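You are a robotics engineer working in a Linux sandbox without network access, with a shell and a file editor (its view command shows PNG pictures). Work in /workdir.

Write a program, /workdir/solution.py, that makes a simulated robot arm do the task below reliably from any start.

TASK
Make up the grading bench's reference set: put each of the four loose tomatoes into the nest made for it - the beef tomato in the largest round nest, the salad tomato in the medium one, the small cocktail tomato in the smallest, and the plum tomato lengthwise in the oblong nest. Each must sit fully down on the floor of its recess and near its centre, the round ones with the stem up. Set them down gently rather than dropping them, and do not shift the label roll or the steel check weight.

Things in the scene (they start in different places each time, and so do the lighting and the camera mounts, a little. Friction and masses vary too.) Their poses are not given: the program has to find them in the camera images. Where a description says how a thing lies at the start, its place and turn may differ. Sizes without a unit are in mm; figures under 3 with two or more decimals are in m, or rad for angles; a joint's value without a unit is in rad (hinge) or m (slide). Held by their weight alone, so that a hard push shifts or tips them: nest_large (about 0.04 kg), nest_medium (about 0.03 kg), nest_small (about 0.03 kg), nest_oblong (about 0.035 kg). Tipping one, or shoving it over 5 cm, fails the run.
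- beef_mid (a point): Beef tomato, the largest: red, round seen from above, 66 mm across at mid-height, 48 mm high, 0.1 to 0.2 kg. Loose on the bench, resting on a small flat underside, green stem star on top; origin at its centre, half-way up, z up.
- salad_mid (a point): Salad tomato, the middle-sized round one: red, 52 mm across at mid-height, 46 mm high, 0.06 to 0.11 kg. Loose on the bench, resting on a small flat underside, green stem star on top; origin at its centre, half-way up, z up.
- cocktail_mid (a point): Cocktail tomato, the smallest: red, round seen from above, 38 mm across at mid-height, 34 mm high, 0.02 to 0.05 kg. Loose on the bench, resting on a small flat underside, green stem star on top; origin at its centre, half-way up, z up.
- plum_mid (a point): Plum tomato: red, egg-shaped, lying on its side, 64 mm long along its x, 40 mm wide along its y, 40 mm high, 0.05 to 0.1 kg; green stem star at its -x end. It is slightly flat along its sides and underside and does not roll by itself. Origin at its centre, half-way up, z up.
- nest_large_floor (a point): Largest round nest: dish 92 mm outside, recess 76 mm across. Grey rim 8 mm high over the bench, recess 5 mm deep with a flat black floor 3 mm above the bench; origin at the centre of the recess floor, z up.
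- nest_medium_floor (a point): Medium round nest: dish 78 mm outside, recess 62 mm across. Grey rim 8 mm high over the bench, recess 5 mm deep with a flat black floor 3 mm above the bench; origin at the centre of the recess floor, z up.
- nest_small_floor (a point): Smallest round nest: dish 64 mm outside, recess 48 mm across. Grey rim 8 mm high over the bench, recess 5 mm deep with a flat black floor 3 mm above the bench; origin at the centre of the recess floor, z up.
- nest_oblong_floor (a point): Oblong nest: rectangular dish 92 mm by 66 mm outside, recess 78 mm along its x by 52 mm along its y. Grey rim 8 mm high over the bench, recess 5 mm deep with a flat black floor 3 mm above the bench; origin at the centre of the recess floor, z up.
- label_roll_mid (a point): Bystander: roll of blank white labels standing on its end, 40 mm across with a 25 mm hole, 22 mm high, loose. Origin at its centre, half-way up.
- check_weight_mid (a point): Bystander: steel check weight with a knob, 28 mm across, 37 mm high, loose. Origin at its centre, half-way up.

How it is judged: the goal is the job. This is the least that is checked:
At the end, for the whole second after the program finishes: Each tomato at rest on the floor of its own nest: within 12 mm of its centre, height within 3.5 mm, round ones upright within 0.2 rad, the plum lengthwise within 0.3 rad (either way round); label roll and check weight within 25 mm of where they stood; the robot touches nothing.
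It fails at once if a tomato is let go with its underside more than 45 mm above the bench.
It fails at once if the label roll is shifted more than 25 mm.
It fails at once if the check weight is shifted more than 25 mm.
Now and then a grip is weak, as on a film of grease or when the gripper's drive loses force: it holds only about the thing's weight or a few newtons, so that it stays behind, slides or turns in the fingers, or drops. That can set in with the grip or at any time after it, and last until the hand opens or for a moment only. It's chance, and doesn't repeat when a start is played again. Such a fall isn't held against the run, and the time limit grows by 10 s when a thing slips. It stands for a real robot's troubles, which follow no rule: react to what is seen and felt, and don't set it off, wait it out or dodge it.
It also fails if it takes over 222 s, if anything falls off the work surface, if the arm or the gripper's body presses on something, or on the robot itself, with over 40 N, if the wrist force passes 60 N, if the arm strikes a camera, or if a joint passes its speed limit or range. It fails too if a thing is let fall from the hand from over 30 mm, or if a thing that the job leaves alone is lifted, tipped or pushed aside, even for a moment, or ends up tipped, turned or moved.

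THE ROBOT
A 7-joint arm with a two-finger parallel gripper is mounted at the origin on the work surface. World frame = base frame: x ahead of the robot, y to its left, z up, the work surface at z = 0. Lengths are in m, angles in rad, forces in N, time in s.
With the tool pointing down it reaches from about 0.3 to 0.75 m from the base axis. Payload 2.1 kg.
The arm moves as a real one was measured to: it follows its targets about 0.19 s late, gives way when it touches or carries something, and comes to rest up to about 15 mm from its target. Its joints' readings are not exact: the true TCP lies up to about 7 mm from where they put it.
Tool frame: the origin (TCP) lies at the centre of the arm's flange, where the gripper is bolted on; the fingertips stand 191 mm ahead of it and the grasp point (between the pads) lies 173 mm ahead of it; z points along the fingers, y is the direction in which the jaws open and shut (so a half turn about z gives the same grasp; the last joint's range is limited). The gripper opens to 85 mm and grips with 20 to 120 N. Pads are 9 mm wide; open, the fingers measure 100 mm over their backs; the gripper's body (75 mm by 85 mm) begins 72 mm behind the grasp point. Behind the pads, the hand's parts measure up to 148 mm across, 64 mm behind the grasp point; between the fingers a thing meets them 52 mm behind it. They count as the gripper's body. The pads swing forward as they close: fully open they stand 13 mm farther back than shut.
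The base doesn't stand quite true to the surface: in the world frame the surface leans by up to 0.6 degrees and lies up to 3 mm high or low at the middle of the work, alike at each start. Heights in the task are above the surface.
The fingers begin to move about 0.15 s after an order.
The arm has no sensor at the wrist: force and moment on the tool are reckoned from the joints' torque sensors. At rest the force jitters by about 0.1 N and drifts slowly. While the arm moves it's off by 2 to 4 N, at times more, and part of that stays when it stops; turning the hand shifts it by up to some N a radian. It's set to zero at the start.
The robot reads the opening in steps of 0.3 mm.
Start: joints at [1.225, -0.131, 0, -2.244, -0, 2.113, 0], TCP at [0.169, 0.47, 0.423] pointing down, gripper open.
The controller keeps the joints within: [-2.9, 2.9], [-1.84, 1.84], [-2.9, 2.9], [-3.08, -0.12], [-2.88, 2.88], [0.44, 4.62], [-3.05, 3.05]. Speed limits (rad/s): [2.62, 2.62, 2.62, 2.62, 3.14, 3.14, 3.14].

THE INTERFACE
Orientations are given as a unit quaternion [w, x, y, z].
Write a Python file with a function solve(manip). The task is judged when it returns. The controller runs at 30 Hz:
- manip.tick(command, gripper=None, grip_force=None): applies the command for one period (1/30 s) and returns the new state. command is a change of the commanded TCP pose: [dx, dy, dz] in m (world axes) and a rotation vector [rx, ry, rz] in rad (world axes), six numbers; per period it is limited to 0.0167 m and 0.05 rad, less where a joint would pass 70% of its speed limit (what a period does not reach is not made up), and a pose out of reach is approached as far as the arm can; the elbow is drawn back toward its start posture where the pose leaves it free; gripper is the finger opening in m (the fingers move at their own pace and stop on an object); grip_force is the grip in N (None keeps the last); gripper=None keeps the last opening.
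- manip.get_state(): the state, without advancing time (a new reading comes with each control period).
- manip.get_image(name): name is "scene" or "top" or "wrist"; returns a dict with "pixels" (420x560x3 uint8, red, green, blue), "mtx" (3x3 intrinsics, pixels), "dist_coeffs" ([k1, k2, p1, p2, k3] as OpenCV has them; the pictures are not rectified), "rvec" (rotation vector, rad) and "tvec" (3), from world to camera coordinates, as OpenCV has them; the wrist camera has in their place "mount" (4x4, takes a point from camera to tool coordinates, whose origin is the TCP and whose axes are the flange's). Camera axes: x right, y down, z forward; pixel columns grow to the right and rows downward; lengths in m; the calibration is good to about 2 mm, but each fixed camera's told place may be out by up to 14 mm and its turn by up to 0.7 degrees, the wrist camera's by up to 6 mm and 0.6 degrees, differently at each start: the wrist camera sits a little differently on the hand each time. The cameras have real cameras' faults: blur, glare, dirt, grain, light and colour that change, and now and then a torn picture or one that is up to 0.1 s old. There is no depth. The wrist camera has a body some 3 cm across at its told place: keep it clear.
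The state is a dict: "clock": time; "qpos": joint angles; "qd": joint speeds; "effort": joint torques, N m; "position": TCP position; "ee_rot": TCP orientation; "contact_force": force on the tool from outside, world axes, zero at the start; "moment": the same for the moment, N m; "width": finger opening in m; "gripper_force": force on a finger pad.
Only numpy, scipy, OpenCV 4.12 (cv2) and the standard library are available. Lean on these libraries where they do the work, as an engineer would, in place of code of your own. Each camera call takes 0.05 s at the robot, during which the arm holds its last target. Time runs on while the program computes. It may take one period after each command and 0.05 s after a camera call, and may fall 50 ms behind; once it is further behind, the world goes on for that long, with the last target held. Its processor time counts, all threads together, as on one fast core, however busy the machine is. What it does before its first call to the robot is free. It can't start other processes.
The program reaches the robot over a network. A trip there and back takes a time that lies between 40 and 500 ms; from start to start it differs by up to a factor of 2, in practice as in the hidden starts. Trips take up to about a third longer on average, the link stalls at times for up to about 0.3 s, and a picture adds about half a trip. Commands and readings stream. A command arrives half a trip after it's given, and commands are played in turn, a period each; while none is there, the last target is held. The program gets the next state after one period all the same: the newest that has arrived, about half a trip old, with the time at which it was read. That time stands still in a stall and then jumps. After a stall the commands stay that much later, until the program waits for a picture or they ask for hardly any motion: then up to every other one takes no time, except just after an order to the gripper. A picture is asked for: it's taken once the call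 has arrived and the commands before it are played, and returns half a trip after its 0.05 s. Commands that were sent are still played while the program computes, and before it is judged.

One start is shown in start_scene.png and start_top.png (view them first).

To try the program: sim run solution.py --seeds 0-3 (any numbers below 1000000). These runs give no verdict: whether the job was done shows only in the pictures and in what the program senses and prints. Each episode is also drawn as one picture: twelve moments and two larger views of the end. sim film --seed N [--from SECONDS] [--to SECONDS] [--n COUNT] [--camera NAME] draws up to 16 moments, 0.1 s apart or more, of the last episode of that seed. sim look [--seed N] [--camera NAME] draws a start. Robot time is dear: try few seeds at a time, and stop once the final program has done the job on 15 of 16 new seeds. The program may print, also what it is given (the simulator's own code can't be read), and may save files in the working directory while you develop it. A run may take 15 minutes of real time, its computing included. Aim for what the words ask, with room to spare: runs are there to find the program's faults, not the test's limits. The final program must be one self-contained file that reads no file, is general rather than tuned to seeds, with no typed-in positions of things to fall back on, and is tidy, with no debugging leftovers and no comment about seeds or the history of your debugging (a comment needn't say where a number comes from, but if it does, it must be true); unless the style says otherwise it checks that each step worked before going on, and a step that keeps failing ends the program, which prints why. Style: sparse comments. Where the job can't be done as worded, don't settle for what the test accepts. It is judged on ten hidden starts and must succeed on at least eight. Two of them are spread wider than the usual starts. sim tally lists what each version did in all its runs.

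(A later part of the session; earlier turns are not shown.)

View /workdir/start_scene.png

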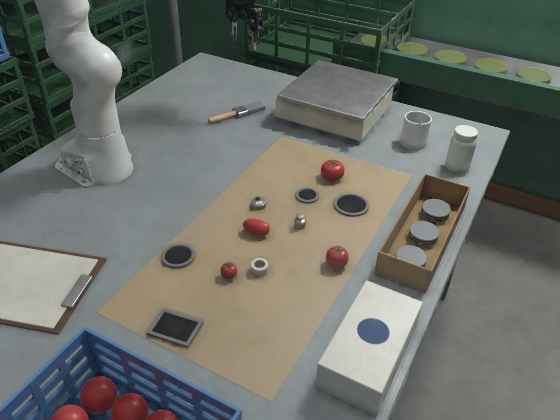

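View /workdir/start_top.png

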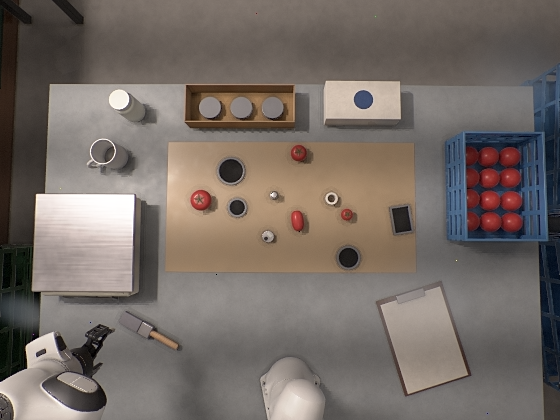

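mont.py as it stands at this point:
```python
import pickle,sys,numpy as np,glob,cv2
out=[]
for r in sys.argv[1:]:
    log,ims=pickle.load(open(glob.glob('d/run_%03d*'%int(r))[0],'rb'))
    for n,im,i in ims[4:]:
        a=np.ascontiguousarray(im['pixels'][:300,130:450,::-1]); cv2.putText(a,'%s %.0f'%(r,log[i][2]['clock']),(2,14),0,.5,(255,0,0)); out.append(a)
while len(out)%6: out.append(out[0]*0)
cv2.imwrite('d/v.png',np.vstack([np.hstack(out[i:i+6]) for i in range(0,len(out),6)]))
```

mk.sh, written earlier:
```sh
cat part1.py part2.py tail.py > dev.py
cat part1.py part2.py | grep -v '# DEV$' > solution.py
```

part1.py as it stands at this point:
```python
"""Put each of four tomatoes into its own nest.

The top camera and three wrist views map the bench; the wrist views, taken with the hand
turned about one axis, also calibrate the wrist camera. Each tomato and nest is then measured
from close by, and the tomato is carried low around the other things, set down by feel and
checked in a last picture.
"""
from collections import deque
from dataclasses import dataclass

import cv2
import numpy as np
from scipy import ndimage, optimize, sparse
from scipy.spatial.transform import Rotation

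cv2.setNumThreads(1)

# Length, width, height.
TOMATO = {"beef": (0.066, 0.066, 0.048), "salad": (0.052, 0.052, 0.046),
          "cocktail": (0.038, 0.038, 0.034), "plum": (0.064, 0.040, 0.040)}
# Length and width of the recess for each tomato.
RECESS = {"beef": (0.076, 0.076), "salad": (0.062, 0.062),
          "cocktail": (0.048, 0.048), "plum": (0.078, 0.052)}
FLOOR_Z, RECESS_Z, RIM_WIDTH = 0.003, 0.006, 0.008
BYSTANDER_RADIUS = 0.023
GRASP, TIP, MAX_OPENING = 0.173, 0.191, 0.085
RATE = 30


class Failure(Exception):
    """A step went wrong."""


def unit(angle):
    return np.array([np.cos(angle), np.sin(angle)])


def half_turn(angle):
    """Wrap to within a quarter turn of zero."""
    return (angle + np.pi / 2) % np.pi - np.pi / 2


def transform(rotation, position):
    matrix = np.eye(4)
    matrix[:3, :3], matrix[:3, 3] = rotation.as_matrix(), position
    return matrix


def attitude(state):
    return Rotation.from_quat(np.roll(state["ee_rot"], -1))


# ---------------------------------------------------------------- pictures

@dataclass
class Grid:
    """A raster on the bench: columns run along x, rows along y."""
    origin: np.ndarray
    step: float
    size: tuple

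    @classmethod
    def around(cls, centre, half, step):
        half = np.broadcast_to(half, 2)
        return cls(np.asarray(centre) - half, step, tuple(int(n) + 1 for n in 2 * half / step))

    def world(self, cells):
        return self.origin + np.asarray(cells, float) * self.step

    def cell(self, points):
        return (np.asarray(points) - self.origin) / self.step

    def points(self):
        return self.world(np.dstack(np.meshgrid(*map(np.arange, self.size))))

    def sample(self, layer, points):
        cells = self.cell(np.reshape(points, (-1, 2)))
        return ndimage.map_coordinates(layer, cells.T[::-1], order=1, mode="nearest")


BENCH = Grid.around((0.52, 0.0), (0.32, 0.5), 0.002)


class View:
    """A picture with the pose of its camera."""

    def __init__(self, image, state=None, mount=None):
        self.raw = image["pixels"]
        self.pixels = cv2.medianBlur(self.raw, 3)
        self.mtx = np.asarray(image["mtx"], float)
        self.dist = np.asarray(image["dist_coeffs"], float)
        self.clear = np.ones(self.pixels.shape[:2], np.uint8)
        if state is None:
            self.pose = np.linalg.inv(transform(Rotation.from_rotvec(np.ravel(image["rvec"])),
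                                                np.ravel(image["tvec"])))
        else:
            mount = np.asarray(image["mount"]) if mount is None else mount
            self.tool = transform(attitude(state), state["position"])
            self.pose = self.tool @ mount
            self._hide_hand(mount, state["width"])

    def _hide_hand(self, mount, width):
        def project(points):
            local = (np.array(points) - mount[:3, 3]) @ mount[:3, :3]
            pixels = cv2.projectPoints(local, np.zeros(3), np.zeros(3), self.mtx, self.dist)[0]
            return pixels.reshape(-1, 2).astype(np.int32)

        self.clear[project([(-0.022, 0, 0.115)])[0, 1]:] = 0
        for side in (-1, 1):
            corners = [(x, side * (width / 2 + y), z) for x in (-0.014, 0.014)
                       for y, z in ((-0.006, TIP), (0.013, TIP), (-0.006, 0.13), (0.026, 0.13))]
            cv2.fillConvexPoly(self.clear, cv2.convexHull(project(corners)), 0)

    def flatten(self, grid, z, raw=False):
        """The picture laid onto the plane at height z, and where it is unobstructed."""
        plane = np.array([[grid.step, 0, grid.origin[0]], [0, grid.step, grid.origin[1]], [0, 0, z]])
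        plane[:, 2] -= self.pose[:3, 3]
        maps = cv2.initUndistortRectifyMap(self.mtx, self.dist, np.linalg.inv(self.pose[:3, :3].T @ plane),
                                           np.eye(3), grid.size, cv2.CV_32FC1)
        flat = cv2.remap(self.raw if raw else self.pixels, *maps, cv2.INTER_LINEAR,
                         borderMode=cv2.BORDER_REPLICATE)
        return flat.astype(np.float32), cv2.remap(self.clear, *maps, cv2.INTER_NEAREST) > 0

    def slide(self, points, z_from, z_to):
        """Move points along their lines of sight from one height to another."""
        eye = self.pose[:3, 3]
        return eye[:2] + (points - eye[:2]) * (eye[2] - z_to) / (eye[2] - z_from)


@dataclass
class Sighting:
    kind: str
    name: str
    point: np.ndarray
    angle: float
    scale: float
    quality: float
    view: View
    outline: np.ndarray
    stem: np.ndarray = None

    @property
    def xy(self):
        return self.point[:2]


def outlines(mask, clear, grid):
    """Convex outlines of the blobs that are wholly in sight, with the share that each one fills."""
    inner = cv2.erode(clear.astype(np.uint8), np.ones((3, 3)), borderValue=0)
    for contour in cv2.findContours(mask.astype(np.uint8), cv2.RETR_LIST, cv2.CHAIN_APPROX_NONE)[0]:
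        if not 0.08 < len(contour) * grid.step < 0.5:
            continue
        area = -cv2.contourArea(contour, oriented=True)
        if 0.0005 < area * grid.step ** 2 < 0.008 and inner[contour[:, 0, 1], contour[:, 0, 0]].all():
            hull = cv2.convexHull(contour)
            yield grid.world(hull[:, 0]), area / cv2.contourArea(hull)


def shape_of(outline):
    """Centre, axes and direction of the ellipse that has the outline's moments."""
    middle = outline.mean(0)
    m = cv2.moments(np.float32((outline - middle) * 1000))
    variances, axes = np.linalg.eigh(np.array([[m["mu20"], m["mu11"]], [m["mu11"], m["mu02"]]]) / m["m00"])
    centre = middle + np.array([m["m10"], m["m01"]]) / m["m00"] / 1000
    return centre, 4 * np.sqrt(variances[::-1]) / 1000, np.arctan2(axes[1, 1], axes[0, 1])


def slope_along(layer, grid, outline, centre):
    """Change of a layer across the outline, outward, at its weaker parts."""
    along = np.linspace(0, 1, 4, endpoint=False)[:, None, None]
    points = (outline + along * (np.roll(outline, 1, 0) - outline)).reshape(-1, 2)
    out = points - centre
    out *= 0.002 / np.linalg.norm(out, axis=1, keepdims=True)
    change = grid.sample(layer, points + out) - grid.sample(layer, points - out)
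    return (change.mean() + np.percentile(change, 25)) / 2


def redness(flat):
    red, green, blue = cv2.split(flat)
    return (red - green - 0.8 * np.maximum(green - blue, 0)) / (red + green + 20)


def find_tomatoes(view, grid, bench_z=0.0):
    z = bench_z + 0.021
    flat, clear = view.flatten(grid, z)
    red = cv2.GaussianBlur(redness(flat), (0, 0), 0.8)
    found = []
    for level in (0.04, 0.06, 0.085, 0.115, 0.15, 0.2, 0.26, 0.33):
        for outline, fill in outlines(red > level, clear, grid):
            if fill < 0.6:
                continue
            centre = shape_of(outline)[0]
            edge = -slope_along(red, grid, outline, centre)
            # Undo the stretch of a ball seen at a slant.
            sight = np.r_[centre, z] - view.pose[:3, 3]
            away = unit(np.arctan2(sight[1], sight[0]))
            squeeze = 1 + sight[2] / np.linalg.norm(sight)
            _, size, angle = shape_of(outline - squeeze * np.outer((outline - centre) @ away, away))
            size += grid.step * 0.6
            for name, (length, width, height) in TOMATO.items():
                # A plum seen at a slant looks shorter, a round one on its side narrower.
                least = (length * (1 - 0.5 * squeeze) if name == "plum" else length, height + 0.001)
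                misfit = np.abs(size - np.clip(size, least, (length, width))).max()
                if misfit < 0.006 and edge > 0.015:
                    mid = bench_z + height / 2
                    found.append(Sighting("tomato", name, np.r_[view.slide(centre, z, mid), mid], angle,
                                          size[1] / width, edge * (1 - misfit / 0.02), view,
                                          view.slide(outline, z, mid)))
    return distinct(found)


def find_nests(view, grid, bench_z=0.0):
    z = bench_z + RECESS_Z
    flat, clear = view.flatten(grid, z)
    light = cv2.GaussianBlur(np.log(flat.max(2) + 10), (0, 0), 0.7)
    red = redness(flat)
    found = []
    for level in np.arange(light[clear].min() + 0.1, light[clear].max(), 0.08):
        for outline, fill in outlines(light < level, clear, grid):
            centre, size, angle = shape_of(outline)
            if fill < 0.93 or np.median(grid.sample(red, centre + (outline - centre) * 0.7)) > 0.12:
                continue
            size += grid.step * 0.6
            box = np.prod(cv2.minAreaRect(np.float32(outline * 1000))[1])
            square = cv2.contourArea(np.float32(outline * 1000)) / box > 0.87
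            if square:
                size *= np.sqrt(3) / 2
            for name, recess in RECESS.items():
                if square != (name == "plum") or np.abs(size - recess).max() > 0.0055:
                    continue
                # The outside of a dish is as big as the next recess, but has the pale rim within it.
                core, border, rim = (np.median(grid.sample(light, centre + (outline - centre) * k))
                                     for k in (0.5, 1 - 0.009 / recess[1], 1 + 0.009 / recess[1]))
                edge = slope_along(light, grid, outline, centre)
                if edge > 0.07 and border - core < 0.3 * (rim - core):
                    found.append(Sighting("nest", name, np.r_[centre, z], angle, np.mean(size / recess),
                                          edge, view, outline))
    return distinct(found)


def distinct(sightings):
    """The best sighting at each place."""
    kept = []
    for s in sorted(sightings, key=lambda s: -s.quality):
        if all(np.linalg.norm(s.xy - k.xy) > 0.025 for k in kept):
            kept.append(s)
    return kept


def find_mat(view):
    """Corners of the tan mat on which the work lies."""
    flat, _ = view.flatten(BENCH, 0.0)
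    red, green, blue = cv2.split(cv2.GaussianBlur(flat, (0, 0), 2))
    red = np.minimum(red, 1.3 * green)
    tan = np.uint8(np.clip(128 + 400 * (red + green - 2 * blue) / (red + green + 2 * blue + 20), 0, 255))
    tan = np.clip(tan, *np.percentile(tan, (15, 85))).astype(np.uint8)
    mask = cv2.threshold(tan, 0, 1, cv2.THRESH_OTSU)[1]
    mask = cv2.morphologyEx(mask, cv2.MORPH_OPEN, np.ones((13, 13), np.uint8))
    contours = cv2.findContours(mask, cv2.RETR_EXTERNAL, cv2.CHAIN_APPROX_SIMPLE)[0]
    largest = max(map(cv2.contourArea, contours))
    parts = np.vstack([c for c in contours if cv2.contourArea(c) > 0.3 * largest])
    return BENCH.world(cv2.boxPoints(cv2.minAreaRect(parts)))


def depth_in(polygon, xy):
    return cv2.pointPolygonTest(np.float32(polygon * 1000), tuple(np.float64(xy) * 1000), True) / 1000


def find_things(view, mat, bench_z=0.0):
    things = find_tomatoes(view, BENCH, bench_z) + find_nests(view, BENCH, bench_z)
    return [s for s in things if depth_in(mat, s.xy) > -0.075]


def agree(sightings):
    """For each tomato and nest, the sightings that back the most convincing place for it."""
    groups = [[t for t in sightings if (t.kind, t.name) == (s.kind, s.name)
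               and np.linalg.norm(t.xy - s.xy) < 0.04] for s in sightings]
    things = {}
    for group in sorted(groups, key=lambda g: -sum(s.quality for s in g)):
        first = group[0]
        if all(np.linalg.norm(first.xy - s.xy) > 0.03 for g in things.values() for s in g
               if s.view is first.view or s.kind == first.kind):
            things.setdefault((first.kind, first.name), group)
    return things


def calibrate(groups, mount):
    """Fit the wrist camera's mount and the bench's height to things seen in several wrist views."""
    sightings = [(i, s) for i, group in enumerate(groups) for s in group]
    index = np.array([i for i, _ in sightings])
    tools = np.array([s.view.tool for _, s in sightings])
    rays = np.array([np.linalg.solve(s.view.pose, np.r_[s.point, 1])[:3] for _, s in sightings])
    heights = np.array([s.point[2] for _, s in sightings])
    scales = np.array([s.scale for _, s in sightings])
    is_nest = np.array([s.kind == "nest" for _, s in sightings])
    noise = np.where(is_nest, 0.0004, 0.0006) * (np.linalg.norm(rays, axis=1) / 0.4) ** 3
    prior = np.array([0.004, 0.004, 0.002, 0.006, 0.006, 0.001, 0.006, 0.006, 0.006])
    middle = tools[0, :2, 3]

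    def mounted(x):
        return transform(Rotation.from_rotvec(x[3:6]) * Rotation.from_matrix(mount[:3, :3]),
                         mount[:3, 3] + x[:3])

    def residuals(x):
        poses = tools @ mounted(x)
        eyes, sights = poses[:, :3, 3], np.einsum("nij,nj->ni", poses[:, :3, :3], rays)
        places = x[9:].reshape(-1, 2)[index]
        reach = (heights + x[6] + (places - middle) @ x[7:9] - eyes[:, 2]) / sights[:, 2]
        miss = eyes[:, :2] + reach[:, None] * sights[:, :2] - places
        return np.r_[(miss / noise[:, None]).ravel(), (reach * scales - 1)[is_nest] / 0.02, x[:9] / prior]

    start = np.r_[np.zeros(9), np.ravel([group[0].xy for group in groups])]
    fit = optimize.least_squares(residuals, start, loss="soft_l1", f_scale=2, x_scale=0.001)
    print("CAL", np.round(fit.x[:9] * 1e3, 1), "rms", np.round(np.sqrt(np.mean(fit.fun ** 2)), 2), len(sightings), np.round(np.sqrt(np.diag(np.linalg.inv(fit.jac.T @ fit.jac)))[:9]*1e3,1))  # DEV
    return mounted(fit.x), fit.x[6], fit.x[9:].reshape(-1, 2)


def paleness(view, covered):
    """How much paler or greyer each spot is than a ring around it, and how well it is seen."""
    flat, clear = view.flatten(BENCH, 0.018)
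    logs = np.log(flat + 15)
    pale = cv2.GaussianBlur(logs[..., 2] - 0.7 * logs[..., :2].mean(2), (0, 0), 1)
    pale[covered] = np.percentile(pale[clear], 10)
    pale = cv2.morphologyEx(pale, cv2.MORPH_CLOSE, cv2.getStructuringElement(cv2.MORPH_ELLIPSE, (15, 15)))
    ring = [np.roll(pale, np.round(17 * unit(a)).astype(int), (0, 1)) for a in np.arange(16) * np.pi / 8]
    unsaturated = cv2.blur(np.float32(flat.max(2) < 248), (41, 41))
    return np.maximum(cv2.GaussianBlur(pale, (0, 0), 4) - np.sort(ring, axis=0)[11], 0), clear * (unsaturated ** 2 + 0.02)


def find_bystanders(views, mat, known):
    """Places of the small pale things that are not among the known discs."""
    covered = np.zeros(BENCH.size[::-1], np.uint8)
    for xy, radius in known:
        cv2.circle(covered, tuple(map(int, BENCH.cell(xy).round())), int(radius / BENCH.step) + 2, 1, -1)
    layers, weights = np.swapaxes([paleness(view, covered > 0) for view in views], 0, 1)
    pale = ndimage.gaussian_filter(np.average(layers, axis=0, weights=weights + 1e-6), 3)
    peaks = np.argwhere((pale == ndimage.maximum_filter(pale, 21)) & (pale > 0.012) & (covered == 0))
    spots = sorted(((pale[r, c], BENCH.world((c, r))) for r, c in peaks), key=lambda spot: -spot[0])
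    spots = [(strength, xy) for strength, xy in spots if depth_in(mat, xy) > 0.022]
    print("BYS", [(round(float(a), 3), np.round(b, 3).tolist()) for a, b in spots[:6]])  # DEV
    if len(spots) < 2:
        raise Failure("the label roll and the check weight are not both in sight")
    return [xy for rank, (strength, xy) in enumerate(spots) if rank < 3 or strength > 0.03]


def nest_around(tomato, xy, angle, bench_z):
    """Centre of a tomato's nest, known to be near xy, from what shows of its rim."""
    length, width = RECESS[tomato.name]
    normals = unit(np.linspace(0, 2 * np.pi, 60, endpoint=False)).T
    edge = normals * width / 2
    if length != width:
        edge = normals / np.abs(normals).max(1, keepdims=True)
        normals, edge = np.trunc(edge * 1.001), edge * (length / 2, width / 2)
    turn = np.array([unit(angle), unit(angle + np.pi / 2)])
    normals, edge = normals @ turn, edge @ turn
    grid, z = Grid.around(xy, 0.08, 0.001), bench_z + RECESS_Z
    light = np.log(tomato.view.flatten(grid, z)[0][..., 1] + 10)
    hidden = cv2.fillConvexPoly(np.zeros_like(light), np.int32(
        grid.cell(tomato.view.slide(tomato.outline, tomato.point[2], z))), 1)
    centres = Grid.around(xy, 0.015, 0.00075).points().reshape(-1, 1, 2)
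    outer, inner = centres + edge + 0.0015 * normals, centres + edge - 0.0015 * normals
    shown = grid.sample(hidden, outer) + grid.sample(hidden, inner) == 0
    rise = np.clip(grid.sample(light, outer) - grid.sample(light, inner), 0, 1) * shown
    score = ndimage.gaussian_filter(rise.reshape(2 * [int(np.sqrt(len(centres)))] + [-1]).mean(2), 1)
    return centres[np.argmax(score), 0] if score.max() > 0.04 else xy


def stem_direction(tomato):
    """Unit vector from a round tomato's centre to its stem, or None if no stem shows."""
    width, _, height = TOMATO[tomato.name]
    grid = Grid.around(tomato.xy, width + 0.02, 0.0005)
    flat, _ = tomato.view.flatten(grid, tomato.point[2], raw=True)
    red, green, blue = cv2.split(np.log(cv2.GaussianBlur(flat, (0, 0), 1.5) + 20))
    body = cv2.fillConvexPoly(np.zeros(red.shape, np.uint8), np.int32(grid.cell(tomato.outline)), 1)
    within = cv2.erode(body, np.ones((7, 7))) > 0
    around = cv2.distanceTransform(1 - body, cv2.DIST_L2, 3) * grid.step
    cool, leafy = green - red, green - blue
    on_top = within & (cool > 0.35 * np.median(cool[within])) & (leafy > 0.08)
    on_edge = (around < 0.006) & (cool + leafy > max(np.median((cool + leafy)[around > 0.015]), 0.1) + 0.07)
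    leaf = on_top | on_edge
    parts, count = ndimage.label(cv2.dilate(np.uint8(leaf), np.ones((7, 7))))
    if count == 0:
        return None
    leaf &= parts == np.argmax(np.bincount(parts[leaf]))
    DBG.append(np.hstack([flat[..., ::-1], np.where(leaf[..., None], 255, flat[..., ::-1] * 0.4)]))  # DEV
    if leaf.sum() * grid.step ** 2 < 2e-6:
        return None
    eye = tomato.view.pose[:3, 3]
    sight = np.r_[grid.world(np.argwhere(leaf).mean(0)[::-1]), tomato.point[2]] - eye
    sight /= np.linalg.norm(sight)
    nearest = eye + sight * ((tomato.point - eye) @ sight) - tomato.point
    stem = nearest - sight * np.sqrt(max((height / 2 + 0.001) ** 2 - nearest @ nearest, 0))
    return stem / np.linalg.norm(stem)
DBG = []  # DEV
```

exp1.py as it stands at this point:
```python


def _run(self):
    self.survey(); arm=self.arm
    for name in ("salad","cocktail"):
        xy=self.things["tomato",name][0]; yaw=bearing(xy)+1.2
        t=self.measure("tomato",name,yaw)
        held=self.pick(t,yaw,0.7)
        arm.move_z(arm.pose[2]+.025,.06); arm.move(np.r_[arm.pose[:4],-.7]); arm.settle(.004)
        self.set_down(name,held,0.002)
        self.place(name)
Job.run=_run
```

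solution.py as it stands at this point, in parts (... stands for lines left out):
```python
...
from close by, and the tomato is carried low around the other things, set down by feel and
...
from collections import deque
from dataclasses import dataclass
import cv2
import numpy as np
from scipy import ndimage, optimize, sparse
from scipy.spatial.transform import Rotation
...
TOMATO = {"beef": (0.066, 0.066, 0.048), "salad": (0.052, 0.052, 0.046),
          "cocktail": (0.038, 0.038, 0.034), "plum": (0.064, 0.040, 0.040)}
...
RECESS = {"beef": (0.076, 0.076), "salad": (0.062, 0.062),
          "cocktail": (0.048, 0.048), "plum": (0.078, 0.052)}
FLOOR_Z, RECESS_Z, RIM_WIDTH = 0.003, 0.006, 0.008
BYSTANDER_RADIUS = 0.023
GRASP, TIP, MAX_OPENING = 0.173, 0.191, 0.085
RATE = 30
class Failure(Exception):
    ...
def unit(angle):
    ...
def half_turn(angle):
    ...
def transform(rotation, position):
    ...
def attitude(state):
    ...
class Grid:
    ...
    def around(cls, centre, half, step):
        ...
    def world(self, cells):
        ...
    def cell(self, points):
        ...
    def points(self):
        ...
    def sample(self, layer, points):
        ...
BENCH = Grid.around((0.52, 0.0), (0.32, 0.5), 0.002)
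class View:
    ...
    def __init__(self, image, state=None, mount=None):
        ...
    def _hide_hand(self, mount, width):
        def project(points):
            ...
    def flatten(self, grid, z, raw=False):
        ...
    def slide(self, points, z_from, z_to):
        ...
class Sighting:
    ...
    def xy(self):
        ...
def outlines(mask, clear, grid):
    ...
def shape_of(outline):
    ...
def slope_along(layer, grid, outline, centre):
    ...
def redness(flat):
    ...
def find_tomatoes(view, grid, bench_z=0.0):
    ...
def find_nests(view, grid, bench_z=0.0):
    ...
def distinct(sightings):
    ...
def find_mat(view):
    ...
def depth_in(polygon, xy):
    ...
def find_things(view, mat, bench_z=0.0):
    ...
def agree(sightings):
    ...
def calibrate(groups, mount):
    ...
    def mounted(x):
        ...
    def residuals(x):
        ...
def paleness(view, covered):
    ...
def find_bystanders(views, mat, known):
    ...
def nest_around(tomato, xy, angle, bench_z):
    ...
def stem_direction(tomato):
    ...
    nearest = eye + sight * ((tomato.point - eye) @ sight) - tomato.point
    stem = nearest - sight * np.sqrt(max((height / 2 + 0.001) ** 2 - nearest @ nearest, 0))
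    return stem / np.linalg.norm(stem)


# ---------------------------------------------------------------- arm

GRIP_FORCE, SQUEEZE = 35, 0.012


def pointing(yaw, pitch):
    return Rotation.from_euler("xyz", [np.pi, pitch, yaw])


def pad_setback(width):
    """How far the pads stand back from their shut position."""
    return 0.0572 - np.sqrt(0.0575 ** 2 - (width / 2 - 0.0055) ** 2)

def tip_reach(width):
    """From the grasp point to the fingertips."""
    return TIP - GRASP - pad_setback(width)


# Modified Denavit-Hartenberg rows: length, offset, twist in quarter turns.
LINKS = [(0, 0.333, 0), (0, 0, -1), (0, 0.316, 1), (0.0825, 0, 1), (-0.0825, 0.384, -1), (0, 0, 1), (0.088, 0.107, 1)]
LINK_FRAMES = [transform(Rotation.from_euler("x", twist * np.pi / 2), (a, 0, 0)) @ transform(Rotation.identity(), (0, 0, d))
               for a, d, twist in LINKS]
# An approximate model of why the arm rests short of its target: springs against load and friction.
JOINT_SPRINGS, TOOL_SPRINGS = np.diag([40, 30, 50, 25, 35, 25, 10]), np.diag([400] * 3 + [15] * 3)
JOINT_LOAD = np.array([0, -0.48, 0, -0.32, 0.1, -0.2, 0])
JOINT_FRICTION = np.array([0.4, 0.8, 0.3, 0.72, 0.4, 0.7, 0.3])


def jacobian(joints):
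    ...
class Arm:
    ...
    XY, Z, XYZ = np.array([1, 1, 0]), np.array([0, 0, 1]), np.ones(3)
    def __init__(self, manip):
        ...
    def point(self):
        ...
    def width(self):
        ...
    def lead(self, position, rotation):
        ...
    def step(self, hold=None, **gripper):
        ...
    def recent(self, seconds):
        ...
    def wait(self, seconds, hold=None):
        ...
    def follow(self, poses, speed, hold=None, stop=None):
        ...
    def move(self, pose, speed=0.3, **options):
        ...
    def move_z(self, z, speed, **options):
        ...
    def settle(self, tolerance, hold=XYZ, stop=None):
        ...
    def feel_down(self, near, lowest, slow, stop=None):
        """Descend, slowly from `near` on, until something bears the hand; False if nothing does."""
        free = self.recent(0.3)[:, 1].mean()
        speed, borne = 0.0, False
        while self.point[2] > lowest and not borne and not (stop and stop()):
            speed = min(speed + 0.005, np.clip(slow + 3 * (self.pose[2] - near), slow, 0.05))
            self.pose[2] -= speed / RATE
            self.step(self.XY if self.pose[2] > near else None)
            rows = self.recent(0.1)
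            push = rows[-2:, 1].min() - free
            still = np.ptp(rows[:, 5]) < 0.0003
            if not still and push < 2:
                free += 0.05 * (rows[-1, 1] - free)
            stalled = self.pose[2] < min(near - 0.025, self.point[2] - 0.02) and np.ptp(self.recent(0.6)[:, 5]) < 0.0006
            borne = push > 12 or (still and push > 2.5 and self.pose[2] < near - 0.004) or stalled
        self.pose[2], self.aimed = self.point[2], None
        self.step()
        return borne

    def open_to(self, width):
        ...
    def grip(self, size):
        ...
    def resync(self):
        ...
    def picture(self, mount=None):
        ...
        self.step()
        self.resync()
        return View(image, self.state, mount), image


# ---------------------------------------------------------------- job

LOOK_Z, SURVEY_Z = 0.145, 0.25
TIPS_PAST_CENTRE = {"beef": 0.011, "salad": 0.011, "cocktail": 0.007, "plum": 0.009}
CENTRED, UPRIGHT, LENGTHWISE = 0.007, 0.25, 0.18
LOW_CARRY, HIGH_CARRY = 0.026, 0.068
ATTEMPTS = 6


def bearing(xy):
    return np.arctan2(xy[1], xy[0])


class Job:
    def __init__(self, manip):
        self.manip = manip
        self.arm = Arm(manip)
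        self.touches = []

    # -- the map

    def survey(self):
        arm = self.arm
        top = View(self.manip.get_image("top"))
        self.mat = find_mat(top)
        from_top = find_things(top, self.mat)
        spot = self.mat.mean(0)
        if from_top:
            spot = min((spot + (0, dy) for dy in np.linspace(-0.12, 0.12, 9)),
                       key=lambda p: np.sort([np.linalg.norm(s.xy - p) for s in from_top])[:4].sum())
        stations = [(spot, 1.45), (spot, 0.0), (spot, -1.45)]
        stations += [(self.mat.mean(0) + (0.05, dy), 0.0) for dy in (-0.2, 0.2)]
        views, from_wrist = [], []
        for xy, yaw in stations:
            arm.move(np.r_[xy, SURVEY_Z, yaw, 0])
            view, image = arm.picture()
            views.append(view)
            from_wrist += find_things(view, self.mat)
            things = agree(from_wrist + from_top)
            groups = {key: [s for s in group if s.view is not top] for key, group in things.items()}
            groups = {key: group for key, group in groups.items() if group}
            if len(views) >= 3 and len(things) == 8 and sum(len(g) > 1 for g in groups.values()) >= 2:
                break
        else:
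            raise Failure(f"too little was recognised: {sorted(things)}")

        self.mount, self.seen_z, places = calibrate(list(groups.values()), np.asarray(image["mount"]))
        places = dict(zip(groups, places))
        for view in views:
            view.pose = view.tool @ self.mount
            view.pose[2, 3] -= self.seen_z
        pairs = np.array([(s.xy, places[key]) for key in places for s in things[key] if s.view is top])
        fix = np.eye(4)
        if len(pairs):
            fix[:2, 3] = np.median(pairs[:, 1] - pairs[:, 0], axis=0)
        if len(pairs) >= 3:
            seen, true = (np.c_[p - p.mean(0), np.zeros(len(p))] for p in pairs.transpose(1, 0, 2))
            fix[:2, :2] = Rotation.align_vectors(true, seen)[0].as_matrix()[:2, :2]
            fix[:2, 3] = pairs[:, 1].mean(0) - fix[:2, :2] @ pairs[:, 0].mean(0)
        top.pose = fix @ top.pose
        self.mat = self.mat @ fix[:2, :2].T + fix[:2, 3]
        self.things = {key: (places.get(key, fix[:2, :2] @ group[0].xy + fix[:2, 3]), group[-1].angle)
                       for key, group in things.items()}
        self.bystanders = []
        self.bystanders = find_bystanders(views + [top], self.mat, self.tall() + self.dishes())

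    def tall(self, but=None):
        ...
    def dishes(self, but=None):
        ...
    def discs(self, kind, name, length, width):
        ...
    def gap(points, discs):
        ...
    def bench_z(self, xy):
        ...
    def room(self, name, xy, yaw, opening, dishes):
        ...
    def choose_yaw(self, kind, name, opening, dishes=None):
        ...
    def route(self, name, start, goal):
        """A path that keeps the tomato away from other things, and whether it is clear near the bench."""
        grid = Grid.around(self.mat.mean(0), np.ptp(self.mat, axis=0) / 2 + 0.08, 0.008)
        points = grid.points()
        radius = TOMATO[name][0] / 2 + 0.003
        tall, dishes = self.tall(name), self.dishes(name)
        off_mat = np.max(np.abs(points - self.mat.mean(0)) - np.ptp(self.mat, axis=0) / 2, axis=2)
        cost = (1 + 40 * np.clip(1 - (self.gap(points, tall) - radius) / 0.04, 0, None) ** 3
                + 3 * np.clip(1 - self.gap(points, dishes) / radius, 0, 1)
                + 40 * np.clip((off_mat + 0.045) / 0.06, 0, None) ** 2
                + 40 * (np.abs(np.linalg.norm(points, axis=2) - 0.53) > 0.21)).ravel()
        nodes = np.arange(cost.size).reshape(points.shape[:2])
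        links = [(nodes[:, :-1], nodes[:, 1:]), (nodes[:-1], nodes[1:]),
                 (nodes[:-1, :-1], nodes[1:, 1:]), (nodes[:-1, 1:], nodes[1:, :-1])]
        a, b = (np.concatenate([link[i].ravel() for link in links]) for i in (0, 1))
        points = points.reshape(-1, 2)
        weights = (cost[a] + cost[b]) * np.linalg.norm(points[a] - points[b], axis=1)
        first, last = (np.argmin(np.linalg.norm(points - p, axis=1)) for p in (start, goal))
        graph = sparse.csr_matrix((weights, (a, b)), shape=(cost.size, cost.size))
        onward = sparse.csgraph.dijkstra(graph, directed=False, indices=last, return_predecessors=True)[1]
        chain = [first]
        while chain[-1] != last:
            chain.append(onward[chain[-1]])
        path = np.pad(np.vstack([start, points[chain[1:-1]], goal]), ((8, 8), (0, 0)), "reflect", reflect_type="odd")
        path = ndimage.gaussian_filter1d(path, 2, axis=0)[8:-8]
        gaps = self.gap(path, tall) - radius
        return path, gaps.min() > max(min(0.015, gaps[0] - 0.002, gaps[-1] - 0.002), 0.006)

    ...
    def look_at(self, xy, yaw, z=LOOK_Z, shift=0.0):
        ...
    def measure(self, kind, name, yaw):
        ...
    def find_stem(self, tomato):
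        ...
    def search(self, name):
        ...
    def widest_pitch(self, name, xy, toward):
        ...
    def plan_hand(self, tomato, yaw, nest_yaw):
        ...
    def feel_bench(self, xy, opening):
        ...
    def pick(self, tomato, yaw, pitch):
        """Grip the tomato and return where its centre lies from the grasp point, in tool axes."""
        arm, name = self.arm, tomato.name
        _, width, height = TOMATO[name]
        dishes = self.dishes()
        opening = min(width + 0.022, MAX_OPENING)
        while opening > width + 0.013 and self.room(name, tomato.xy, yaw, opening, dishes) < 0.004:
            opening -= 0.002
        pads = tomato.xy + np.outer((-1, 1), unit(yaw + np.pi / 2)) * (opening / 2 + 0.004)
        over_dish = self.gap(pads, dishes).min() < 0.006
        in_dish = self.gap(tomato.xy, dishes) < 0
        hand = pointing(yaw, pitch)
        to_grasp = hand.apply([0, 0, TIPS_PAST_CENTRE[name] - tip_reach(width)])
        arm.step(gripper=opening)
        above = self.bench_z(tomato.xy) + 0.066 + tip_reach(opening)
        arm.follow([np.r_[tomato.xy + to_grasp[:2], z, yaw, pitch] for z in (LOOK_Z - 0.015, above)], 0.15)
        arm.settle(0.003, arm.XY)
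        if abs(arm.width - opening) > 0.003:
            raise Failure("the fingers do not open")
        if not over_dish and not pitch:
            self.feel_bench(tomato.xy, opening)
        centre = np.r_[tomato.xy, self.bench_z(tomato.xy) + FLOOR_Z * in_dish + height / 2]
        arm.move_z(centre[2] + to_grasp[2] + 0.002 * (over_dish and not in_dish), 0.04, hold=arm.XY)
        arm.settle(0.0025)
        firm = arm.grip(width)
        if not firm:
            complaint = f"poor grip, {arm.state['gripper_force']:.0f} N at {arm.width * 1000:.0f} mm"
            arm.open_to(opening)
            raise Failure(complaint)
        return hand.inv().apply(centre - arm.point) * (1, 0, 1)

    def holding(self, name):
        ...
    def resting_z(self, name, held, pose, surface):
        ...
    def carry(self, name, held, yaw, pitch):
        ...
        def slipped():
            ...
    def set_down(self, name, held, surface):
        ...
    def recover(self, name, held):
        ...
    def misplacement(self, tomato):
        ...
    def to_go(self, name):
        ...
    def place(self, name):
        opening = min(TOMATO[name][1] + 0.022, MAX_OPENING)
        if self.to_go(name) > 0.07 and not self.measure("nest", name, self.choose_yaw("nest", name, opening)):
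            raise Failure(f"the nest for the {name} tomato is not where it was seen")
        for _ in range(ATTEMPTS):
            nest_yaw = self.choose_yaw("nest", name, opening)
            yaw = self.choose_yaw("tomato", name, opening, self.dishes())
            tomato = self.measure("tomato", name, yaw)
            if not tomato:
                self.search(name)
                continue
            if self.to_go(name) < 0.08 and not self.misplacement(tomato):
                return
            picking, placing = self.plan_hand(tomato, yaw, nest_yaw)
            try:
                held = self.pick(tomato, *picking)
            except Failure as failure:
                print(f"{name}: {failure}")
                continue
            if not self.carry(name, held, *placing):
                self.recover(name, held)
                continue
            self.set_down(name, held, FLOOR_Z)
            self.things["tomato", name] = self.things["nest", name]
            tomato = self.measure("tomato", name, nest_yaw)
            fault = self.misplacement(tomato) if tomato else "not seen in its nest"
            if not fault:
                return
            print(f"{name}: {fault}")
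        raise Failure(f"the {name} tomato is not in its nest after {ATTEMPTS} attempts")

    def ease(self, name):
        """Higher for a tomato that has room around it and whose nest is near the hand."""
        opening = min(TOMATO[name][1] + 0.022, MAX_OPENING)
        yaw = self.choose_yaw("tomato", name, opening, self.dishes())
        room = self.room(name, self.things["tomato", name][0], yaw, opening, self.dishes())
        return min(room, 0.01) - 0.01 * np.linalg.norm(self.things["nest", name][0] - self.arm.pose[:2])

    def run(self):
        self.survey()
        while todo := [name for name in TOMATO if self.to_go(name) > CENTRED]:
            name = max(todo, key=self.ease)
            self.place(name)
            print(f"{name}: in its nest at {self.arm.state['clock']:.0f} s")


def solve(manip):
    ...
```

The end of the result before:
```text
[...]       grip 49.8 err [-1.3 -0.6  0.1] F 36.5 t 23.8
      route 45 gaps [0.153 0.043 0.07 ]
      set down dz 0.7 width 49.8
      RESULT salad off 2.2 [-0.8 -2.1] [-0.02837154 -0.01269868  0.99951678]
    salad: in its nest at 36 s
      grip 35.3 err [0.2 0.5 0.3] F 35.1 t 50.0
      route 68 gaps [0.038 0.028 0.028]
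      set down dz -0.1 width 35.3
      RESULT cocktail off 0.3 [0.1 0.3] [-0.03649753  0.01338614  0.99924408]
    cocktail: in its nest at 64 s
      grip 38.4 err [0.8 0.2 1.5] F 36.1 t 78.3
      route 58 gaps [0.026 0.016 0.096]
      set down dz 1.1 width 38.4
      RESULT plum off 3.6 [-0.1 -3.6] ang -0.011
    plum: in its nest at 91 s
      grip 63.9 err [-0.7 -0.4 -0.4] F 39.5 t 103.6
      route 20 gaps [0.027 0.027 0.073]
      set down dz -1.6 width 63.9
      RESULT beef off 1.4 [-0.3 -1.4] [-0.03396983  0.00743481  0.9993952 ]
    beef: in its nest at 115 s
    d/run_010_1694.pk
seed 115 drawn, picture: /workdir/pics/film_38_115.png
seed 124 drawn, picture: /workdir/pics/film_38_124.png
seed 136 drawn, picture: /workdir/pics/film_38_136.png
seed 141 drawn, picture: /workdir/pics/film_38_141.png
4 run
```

```bash
cd /workdir; cat > t9.py <<'E'
from part1 import *
import pickle,glob
c=pickle.load(open(sorted(glob.glob('d/start_*'))[4],'rb'))['top']
for n in (103,104,110,114,118,123,137):
    v=View(dict(c,pixels=cv2.imread(f'lk/{n}.png')[...,::-1].copy())); m=find_mat(v); S=find_things(v,m)
    print(n,' '.join(f'{s.kind[0]}{s.name[0]}:{s.scale:.2f}/{s.quality:.2f}@{s.xy[0]:.2f},{s.xy[1]:.2f}' for s in sorted(S,key=lambda s:s.kind+s.name)))
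E
python3 t9.py
```

View /workdir/pics/film_38_141.png

```text
103 nb:1.01/0.41@0.49,0.02 nc:1.01/0.52@0.72,0.17 np:1.03/0.36@0.47,0.20 ns:1.01/0.52@0.63,-0.27 tb:0.97/0.18@0.66,-0.17 tb:0.66/0.03@0.47,0.03 tc:0.98/0.15@0.57,-0.11 tp:0.99/0.15@0.48,-0.19 ts:0.96/0.17@0.59,0.02 ts:0.85/0.03@0.45,0.20
104 nb:1.01/0.48@0.58,-0.15 nc:1.02/0.48@0.52,-0.25 np:0.99/0.49@0.38,0.38 ns:1.02/0.55@0.65,0.02 tb:0.97/0.20@0.44,-0.17 tb:0.90/0.02@0.65,0.02 tc:1.02/0.14@0.56,0.33 tp:0.97/0.16@0.40,0.23 ts:0.97/0.18@0.68,-0.09 ts:0.86/0.03@0.52,-0.25
110 nb:1.00/0.53@0.41,0.13 nc:1.00/0.51@0.48,0.23 ns:1.01/0.43@0.58,-0.04 tb:0.98/0.18@0.63,0.29 tb:0.78/0.06@0.46,-0.28 tb:0.91/0.03@0.58,-0.04 tc:0.99/0.14@0.50,0.09 tp:1.03/0.15@0.46,0.01 ts:0.96/0.15@0.53,-0.14
114 nb:1.01/0.57@0.59,-0.31 nc:0.97/0.57@0.41,-0.36 nc:1.00/0.12@0.56,-0.18 np:1.02/0.52@0.57,-0.03 ns:1.05/0.46@0.69,0.27 tb:0.99/0.19@0.56,0.15 tb:0.90/0.02@0.69,0.27 tc:0.96/0.15@0.57,-0.16 tp:0.96/0.15@0.65,-0.13 ts:0.98/0.18@0.65,0.04
118 nb:1.00/0.42@0.52,-0.05 nc:1.02/0.34@0.61,-0.19 nc:0.99/0.07@0.46,0.10 np:1.02/0.28@0.48,0.20 ns:1.01/0.43@0.60,0.08 tb:0.97/0.16@0.41,-0.29 tc:0.97/0.11@0.45,0.11 tp:0.97/0.13@0.70,0.03 ts:0.97/0.10@0.52,0.35
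123 nb:1.02/0.13@0.70,-0.05 nc:1.02/0.21@0.47,0.03 ns:0.99/0.15@0.60,-0.32 tb:0.92/0.04@0.46,-0.09 tc:0.99/0.10@0.65,0.08 tp:0.99/0.18@0.59,0.31 ts:0.97/0.18@0.51,0.33
137 nb:0.98/0.46@0.57,-0.18 nc:1.02/0.49@0.64,-0.00 np:0.99/0.43@0.70,0.13 ns:0.99/0.48@0.57,-0.37 tb:1.00/0.17@0.57,0.15 tc:0.98/0.15@0.46,0.11 tp:0.99/0.16@0.45,-0.13 ts:0.98/0.16@0.42,-0.35 ts:0.87/0.02@0.64,-0.00
```

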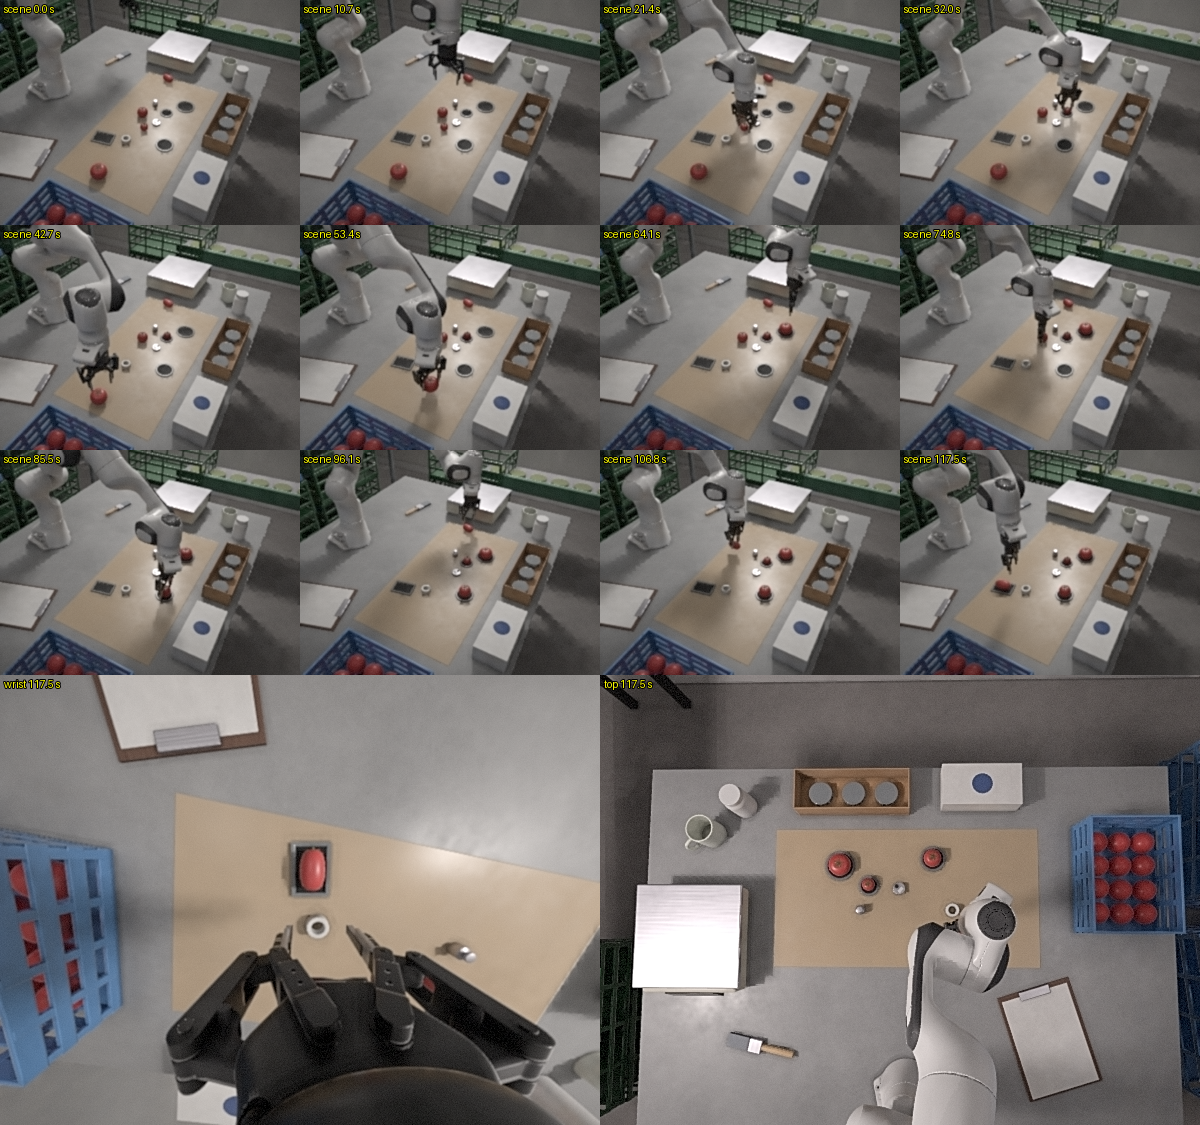

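```bash
cd /workdir; python3 - <<'E'
s=open('part1.py').read()
s=s.replace("* 0.7)) > 0.12:","* 0.7)) > 0.22:").replace("size[1] / width, edge * (1 - misfit / 0.02), view,","size[1] / width, 3 * edge * (1 - misfit / 0.02), view,")
s=s.replace("things = find_tomatoes(view, BENCH, bench_z) + find_nests(view, BENCH, bench_z)","things = distinct(find_tomatoes(view, BENCH, bench_z) + find_nests(view, BENCH, bench_z))")
s=s.replace('''    middle = tools[0, :2, 3]
''','''    middle = tools[0, :2, 3]
    # Views from other spots carry other errors of the joint readings.
    noise += 0.02 * np.linalg.norm(tools[:, :2, 3] - np.median(tools[:, :2, 3], axis=0), axis=1)
''')
s=s.replace("    return np.maximum(cv2.GaussianBlur(pale, (0, 0), 4) - np.sort(ring, axis=0)[11], 0), clear * (unsaturated ** 2 + 0.02)","    excess = cv2.GaussianBlur(pale, (0, 0), 4) - np.sort(ring, axis=0)[11]\n    return np.maximum(excess, 0), clear * (unsaturated ** 2 + 0.02)")
s=s.replace("import ndimage, optimize, sparse\n","import ndimage, optimize, sparse\nfrom scipy.sparse.csgraph import dijkstra\n")
s=s.replace("RATE = 30\n",'''RATE = 30

GRIP_FORCE, SQUEEZE = 35, 0.012
LOOK_Z, SURVEY_Z = 0.145, 0.25
TIPS_PAST_CENTRE = {"beef": 0.011, "salad": 0.011, "cocktail": 0.007, "plum": 0.009}
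LOW_CARRY, HIGH_CARRY = 0.026, 0.068
CENTRED, UPRIGHT, LENGTHWISE = 0.007, 0.25, 0.18
ATTEMPTS = 6
''')
s=s.replace('''def half_turn(''','''def bearing(xy):
    return np.arctan2(xy[1], xy[0])


def half_turn(''').replace("unit(np.arctan2(sight[1], sight[0]))","unit(bearing(sight))").replace("np.arctan2(axes[1, 1], axes[0, 1])","bearing(axes[:, 1])")
open('part1.py','w').write(s)
s=open('part2.py').read()
s=s.replace("GRIP_FORCE, SQUEEZE = 35, 0.012\n\n\n","").replace("sparse.csgraph.dijkstra","dijkstra")
a=s.index("LOOK_Z, SURVEY_Z ="); b=s.index("class Job")
s=s[:a]+'''def wide_opening(name):
    return min(TOMATO[name][1] + 0.022, MAX_OPENING)


'''+s[b:]
s=s.replace("opening = min(width + 0.022, MAX_OPENING)","opening = wide_opening(name)").replace("opening = min(TOMATO[name][1] + 0.022, MAX_OPENING)","opening = wide_opening(name)")
s=s.replace("borne = push > 12 or (still and push > 2.5 and self.pose[2] < near - 0.004) or stalled","borne = push > 12 or stalled or (still and push > (2.5 if self.point[2] < near + 0.002 else 5))")
s=s.replace('''            stalled = self.pose[2] < min(near - 0.025, self.point[2] - 0.02) and np.ptp(self.recent(0.6)[:, 5]) < 0.0006
''','''            stalled = (self.pose[2] < min(near - 0.025, self.point[2] - 0.02)
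                       and np.ptp(self.recent(0.6)[:, 5]) < 0.0006)
''')
s=s.replace('''            print(f"{name}: in its nest at {self.arm.state['clock']:.0f} s")''','''            print(f"{name}: in its nest at {self.arm.state['clock']:.0f} s, {self.to_go(name) * 1000:.1f} mm off centre")''')
s=s.replace('''        self.touches = []
''','''        self.touches = []
        self.things, self.bystanders = {}, []
        self.mat = self.mount = self.seen_z = None
''').replace("        self.bystanders = []\n        self.bystanders = find","        self.bystanders = find")
# split the survey
s=s.replace('''    def survey(self):
        arm = self.arm''','''    def survey(self):
        """Map the bench and calibrate the wrist camera."""
        arm = self.arm''')
a=s.index("        pairs = np.array([(s.xy, places[key])"); b=s.index("        top.pose = fix @")
s=s[:a]+'''        fix = align([(s.xy, places[key]) for key in places for s in things[key] if s.view is top])
'''+s[b:]
s=s.replace('''def wide_opening''','''def align(pairs):
    """The level shift and turn that best takes each pair's first point to its second."""
    fix = np.eye(4)
    if pairs:
        seen, true = np.swapaxes(pairs, 0, 1)
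        if len(pairs) >= 3:
            fix[:2, :2] = linalg.orthogonal_procrustes(seen - seen.mean(0), true - true.mean(0))[0].T
        if np.linalg.det(fix) < 0:
            fix = np.eye(4)
        fix[:2, 3] = true.mean(0) - fix[:2, :2] @ seen.mean(0)
    return fix


def wide_opening''')
s=s.replace('''LINKS = [(0, 0.333, 0), (0, 0, -1), (0, 0.316, 1), (0.0825, 0, 1), (-0.0825, 0.384, -1), (0, 0, 1), (0.088, 0.107, 1)]
LINK_FRAMES = [transform(Rotation.from_euler("x", twist * np.pi / 2), (a, 0, 0)) @ transform(Rotation.identity(), (0, 0, d))
               for a, d, twist in LINKS]''','''LINKS = [(0, 0.333, 0), (0, 0, -1), (0, 0.316, 1), (0.0825, 0, 1),
         (-0.0825, 0.384, -1), (0, 0, 1), (0.088, 0.107, 1)]
LINK_FRAMES = [transform(Rotation.from_euler("x", twist * np.pi / 2), (a, 0, 0))
               @ transform(Rotation.identity(), (0, 0, d)) for a, d, twist in LINKS]''')
open('part2.py','w').write(s)
s=open('part1.py').read().replace("import ndimage, optimize","import linalg, ndimage, optimize"); open('part1.py','w').write(s)
E
python3 t5.py 13 12 | grep -e BYS -e CAL | head -4
sed -i 's/yaw=bearing(xy)+1.2/yaw=bearing(xy)+1.57/' exp1.py; sh mk.sh; cat dev.py exp1.py > x.py; sim run x.py --seeds 103 | grep -v -e '  touch' -e 'nest again'; python3 mont.py 14
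```

View /workdir/d/v.png

```text
CAL [ 2.8 -0.8 -0.3  0.2  3.2 -0.1 -2.7  1.5  2.6] rms 0.42 13 [2.2 1.9 1.9 4.9 5.4 1.  3.2 6.  5.7]
BYS [(0.123, [0.54, 0.172]), (0.11, [0.548, -0.158]), (0.067, [0.544, -0.006])]
CAL [ 1.  -3.7 -0.1  5.3  1.1 -0.  -1.4  0.2 -2.1] rms 0.32 10 [2.1 2.3 1.9 5.4 5.3 1.  3.6 5.9 5.5]
BYS [(0.13, [0.582, -0.21]), (0.126, [0.586, 0.21]), (0.047, [0.556, 0.0])]
seed 103: ran (114.86 s, 0.22 s of it while the program computed)
  peaks (forces smoothed over 0.04 s; joint_speed as a share of its limit): {'wrist_N': 7.98, 'joint_speed': 0.68}
  printed:
    CAL [-2.1  3.3  0.5  0.4 -2.7  0.   4.9  2.  -2.4] rms 0.37 13 [1.9 1.8 1.9 4.6 4.5 1.  3.3 5.9 5.5]
    BYS [(0.184, [0.466, -0.118]), (0.109, [0.6, 0.112]), (0.045, [0.422, 0.098]), (0.012, [0.566, -0.18])]
      saw tomato salad [569.8  -4.7] moved [-2.3  3.2] scale 0.987 q 0.77 ang 2.42 yaw 1.56 t 15.6 [ 0.01289391 -0.02595829  0.99957987]
      grip 49.5 err [0.3 1.2 0.5] F 36.2 t 24.2
      set down dz -9.0 width 48.6
      saw nest salad [ 607.5 -298.2] moved [ 3.5 -1.8] scale 0.981 q 0.86 ang 2.06 yaw -0.89 t 39.4 
      saw tomato salad [572.8   4.9] moved [3.  9.6] scale 0.921 q 0.78 ang -3.05 yaw -0.01 t 42.5 [ 0.00336588 -0.99981677 -0.01884386]
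      RIGHTING tilt 1.59 [ 1.57 -0.6  -1.86  0.8 ]
      grip 49.5 err [ 1.8 -0.3  0.8] F 36.3 t 49.6
      route 76 gaps [0.06  0.025 0.053]
      set down dz -2.6 width 49.5
      saw tomato salad [ 607.5 -303.9] moved [-0.  -5.7] scale 0.996 q 0.59 ang -2.63 yaw -0.81 t 66.5 [ 0.00995074 -0.00777356  0.99992027]
      RESULT salad off 3.1 [ 1.5 -2.7] [ 0.00995074 -0.00777356  0.99992027]
      saw tomato cocktail [ 547.8 -131.4] moved [0.7 0.9] scale 0.952 q 0.75 ang 3.12 yaw 1.33 t 70.4 [-0.00210206 -0.02148404  0.99976698]
      grip 34.7 err [ 1.8 -0.4  0.6] F 31.1 t 77.9
      set down dz 21.7 width 26.1
      saw nest cocktail [699.4 145.1] moved [-3.8  7.4] scale 0.985 q 0.79 ang 1.84 yaw 0.19 t 88.5 
      saw tomato cocktail [ 548.1 -124.9] moved [0.3 6.5] scale 0.952 q 0.71 ang -2.88 yaw -0.24 t 91.5 [-0.02199675 -0.05734382  0.99811213]
      bench felt 2.6 expected 4.9
      grip 35.0 err [-0.1  0.1 -1.1] F 35.7 t 100.3
      route 35 gaps [0.037 0.037 0.06 ]
      set down dz 1.4 width 35.0
      saw tomato cocktail [698.1 145.4] moved [-1.2  0.3] scale 0.981 q 0.62 ang 2.54 yaw 0.20 t 113.1 [-0.00705142 -0.07761659  0.99695835]
      RESULT cocktail off 1.3 [-1.2 -0.5] [-0.00705142 -0.07761659  0.99695835]
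    d/run_014_1399.pk
seed 103 drawn, picture: /workdir/pics/film_39_103.png
1 run
```

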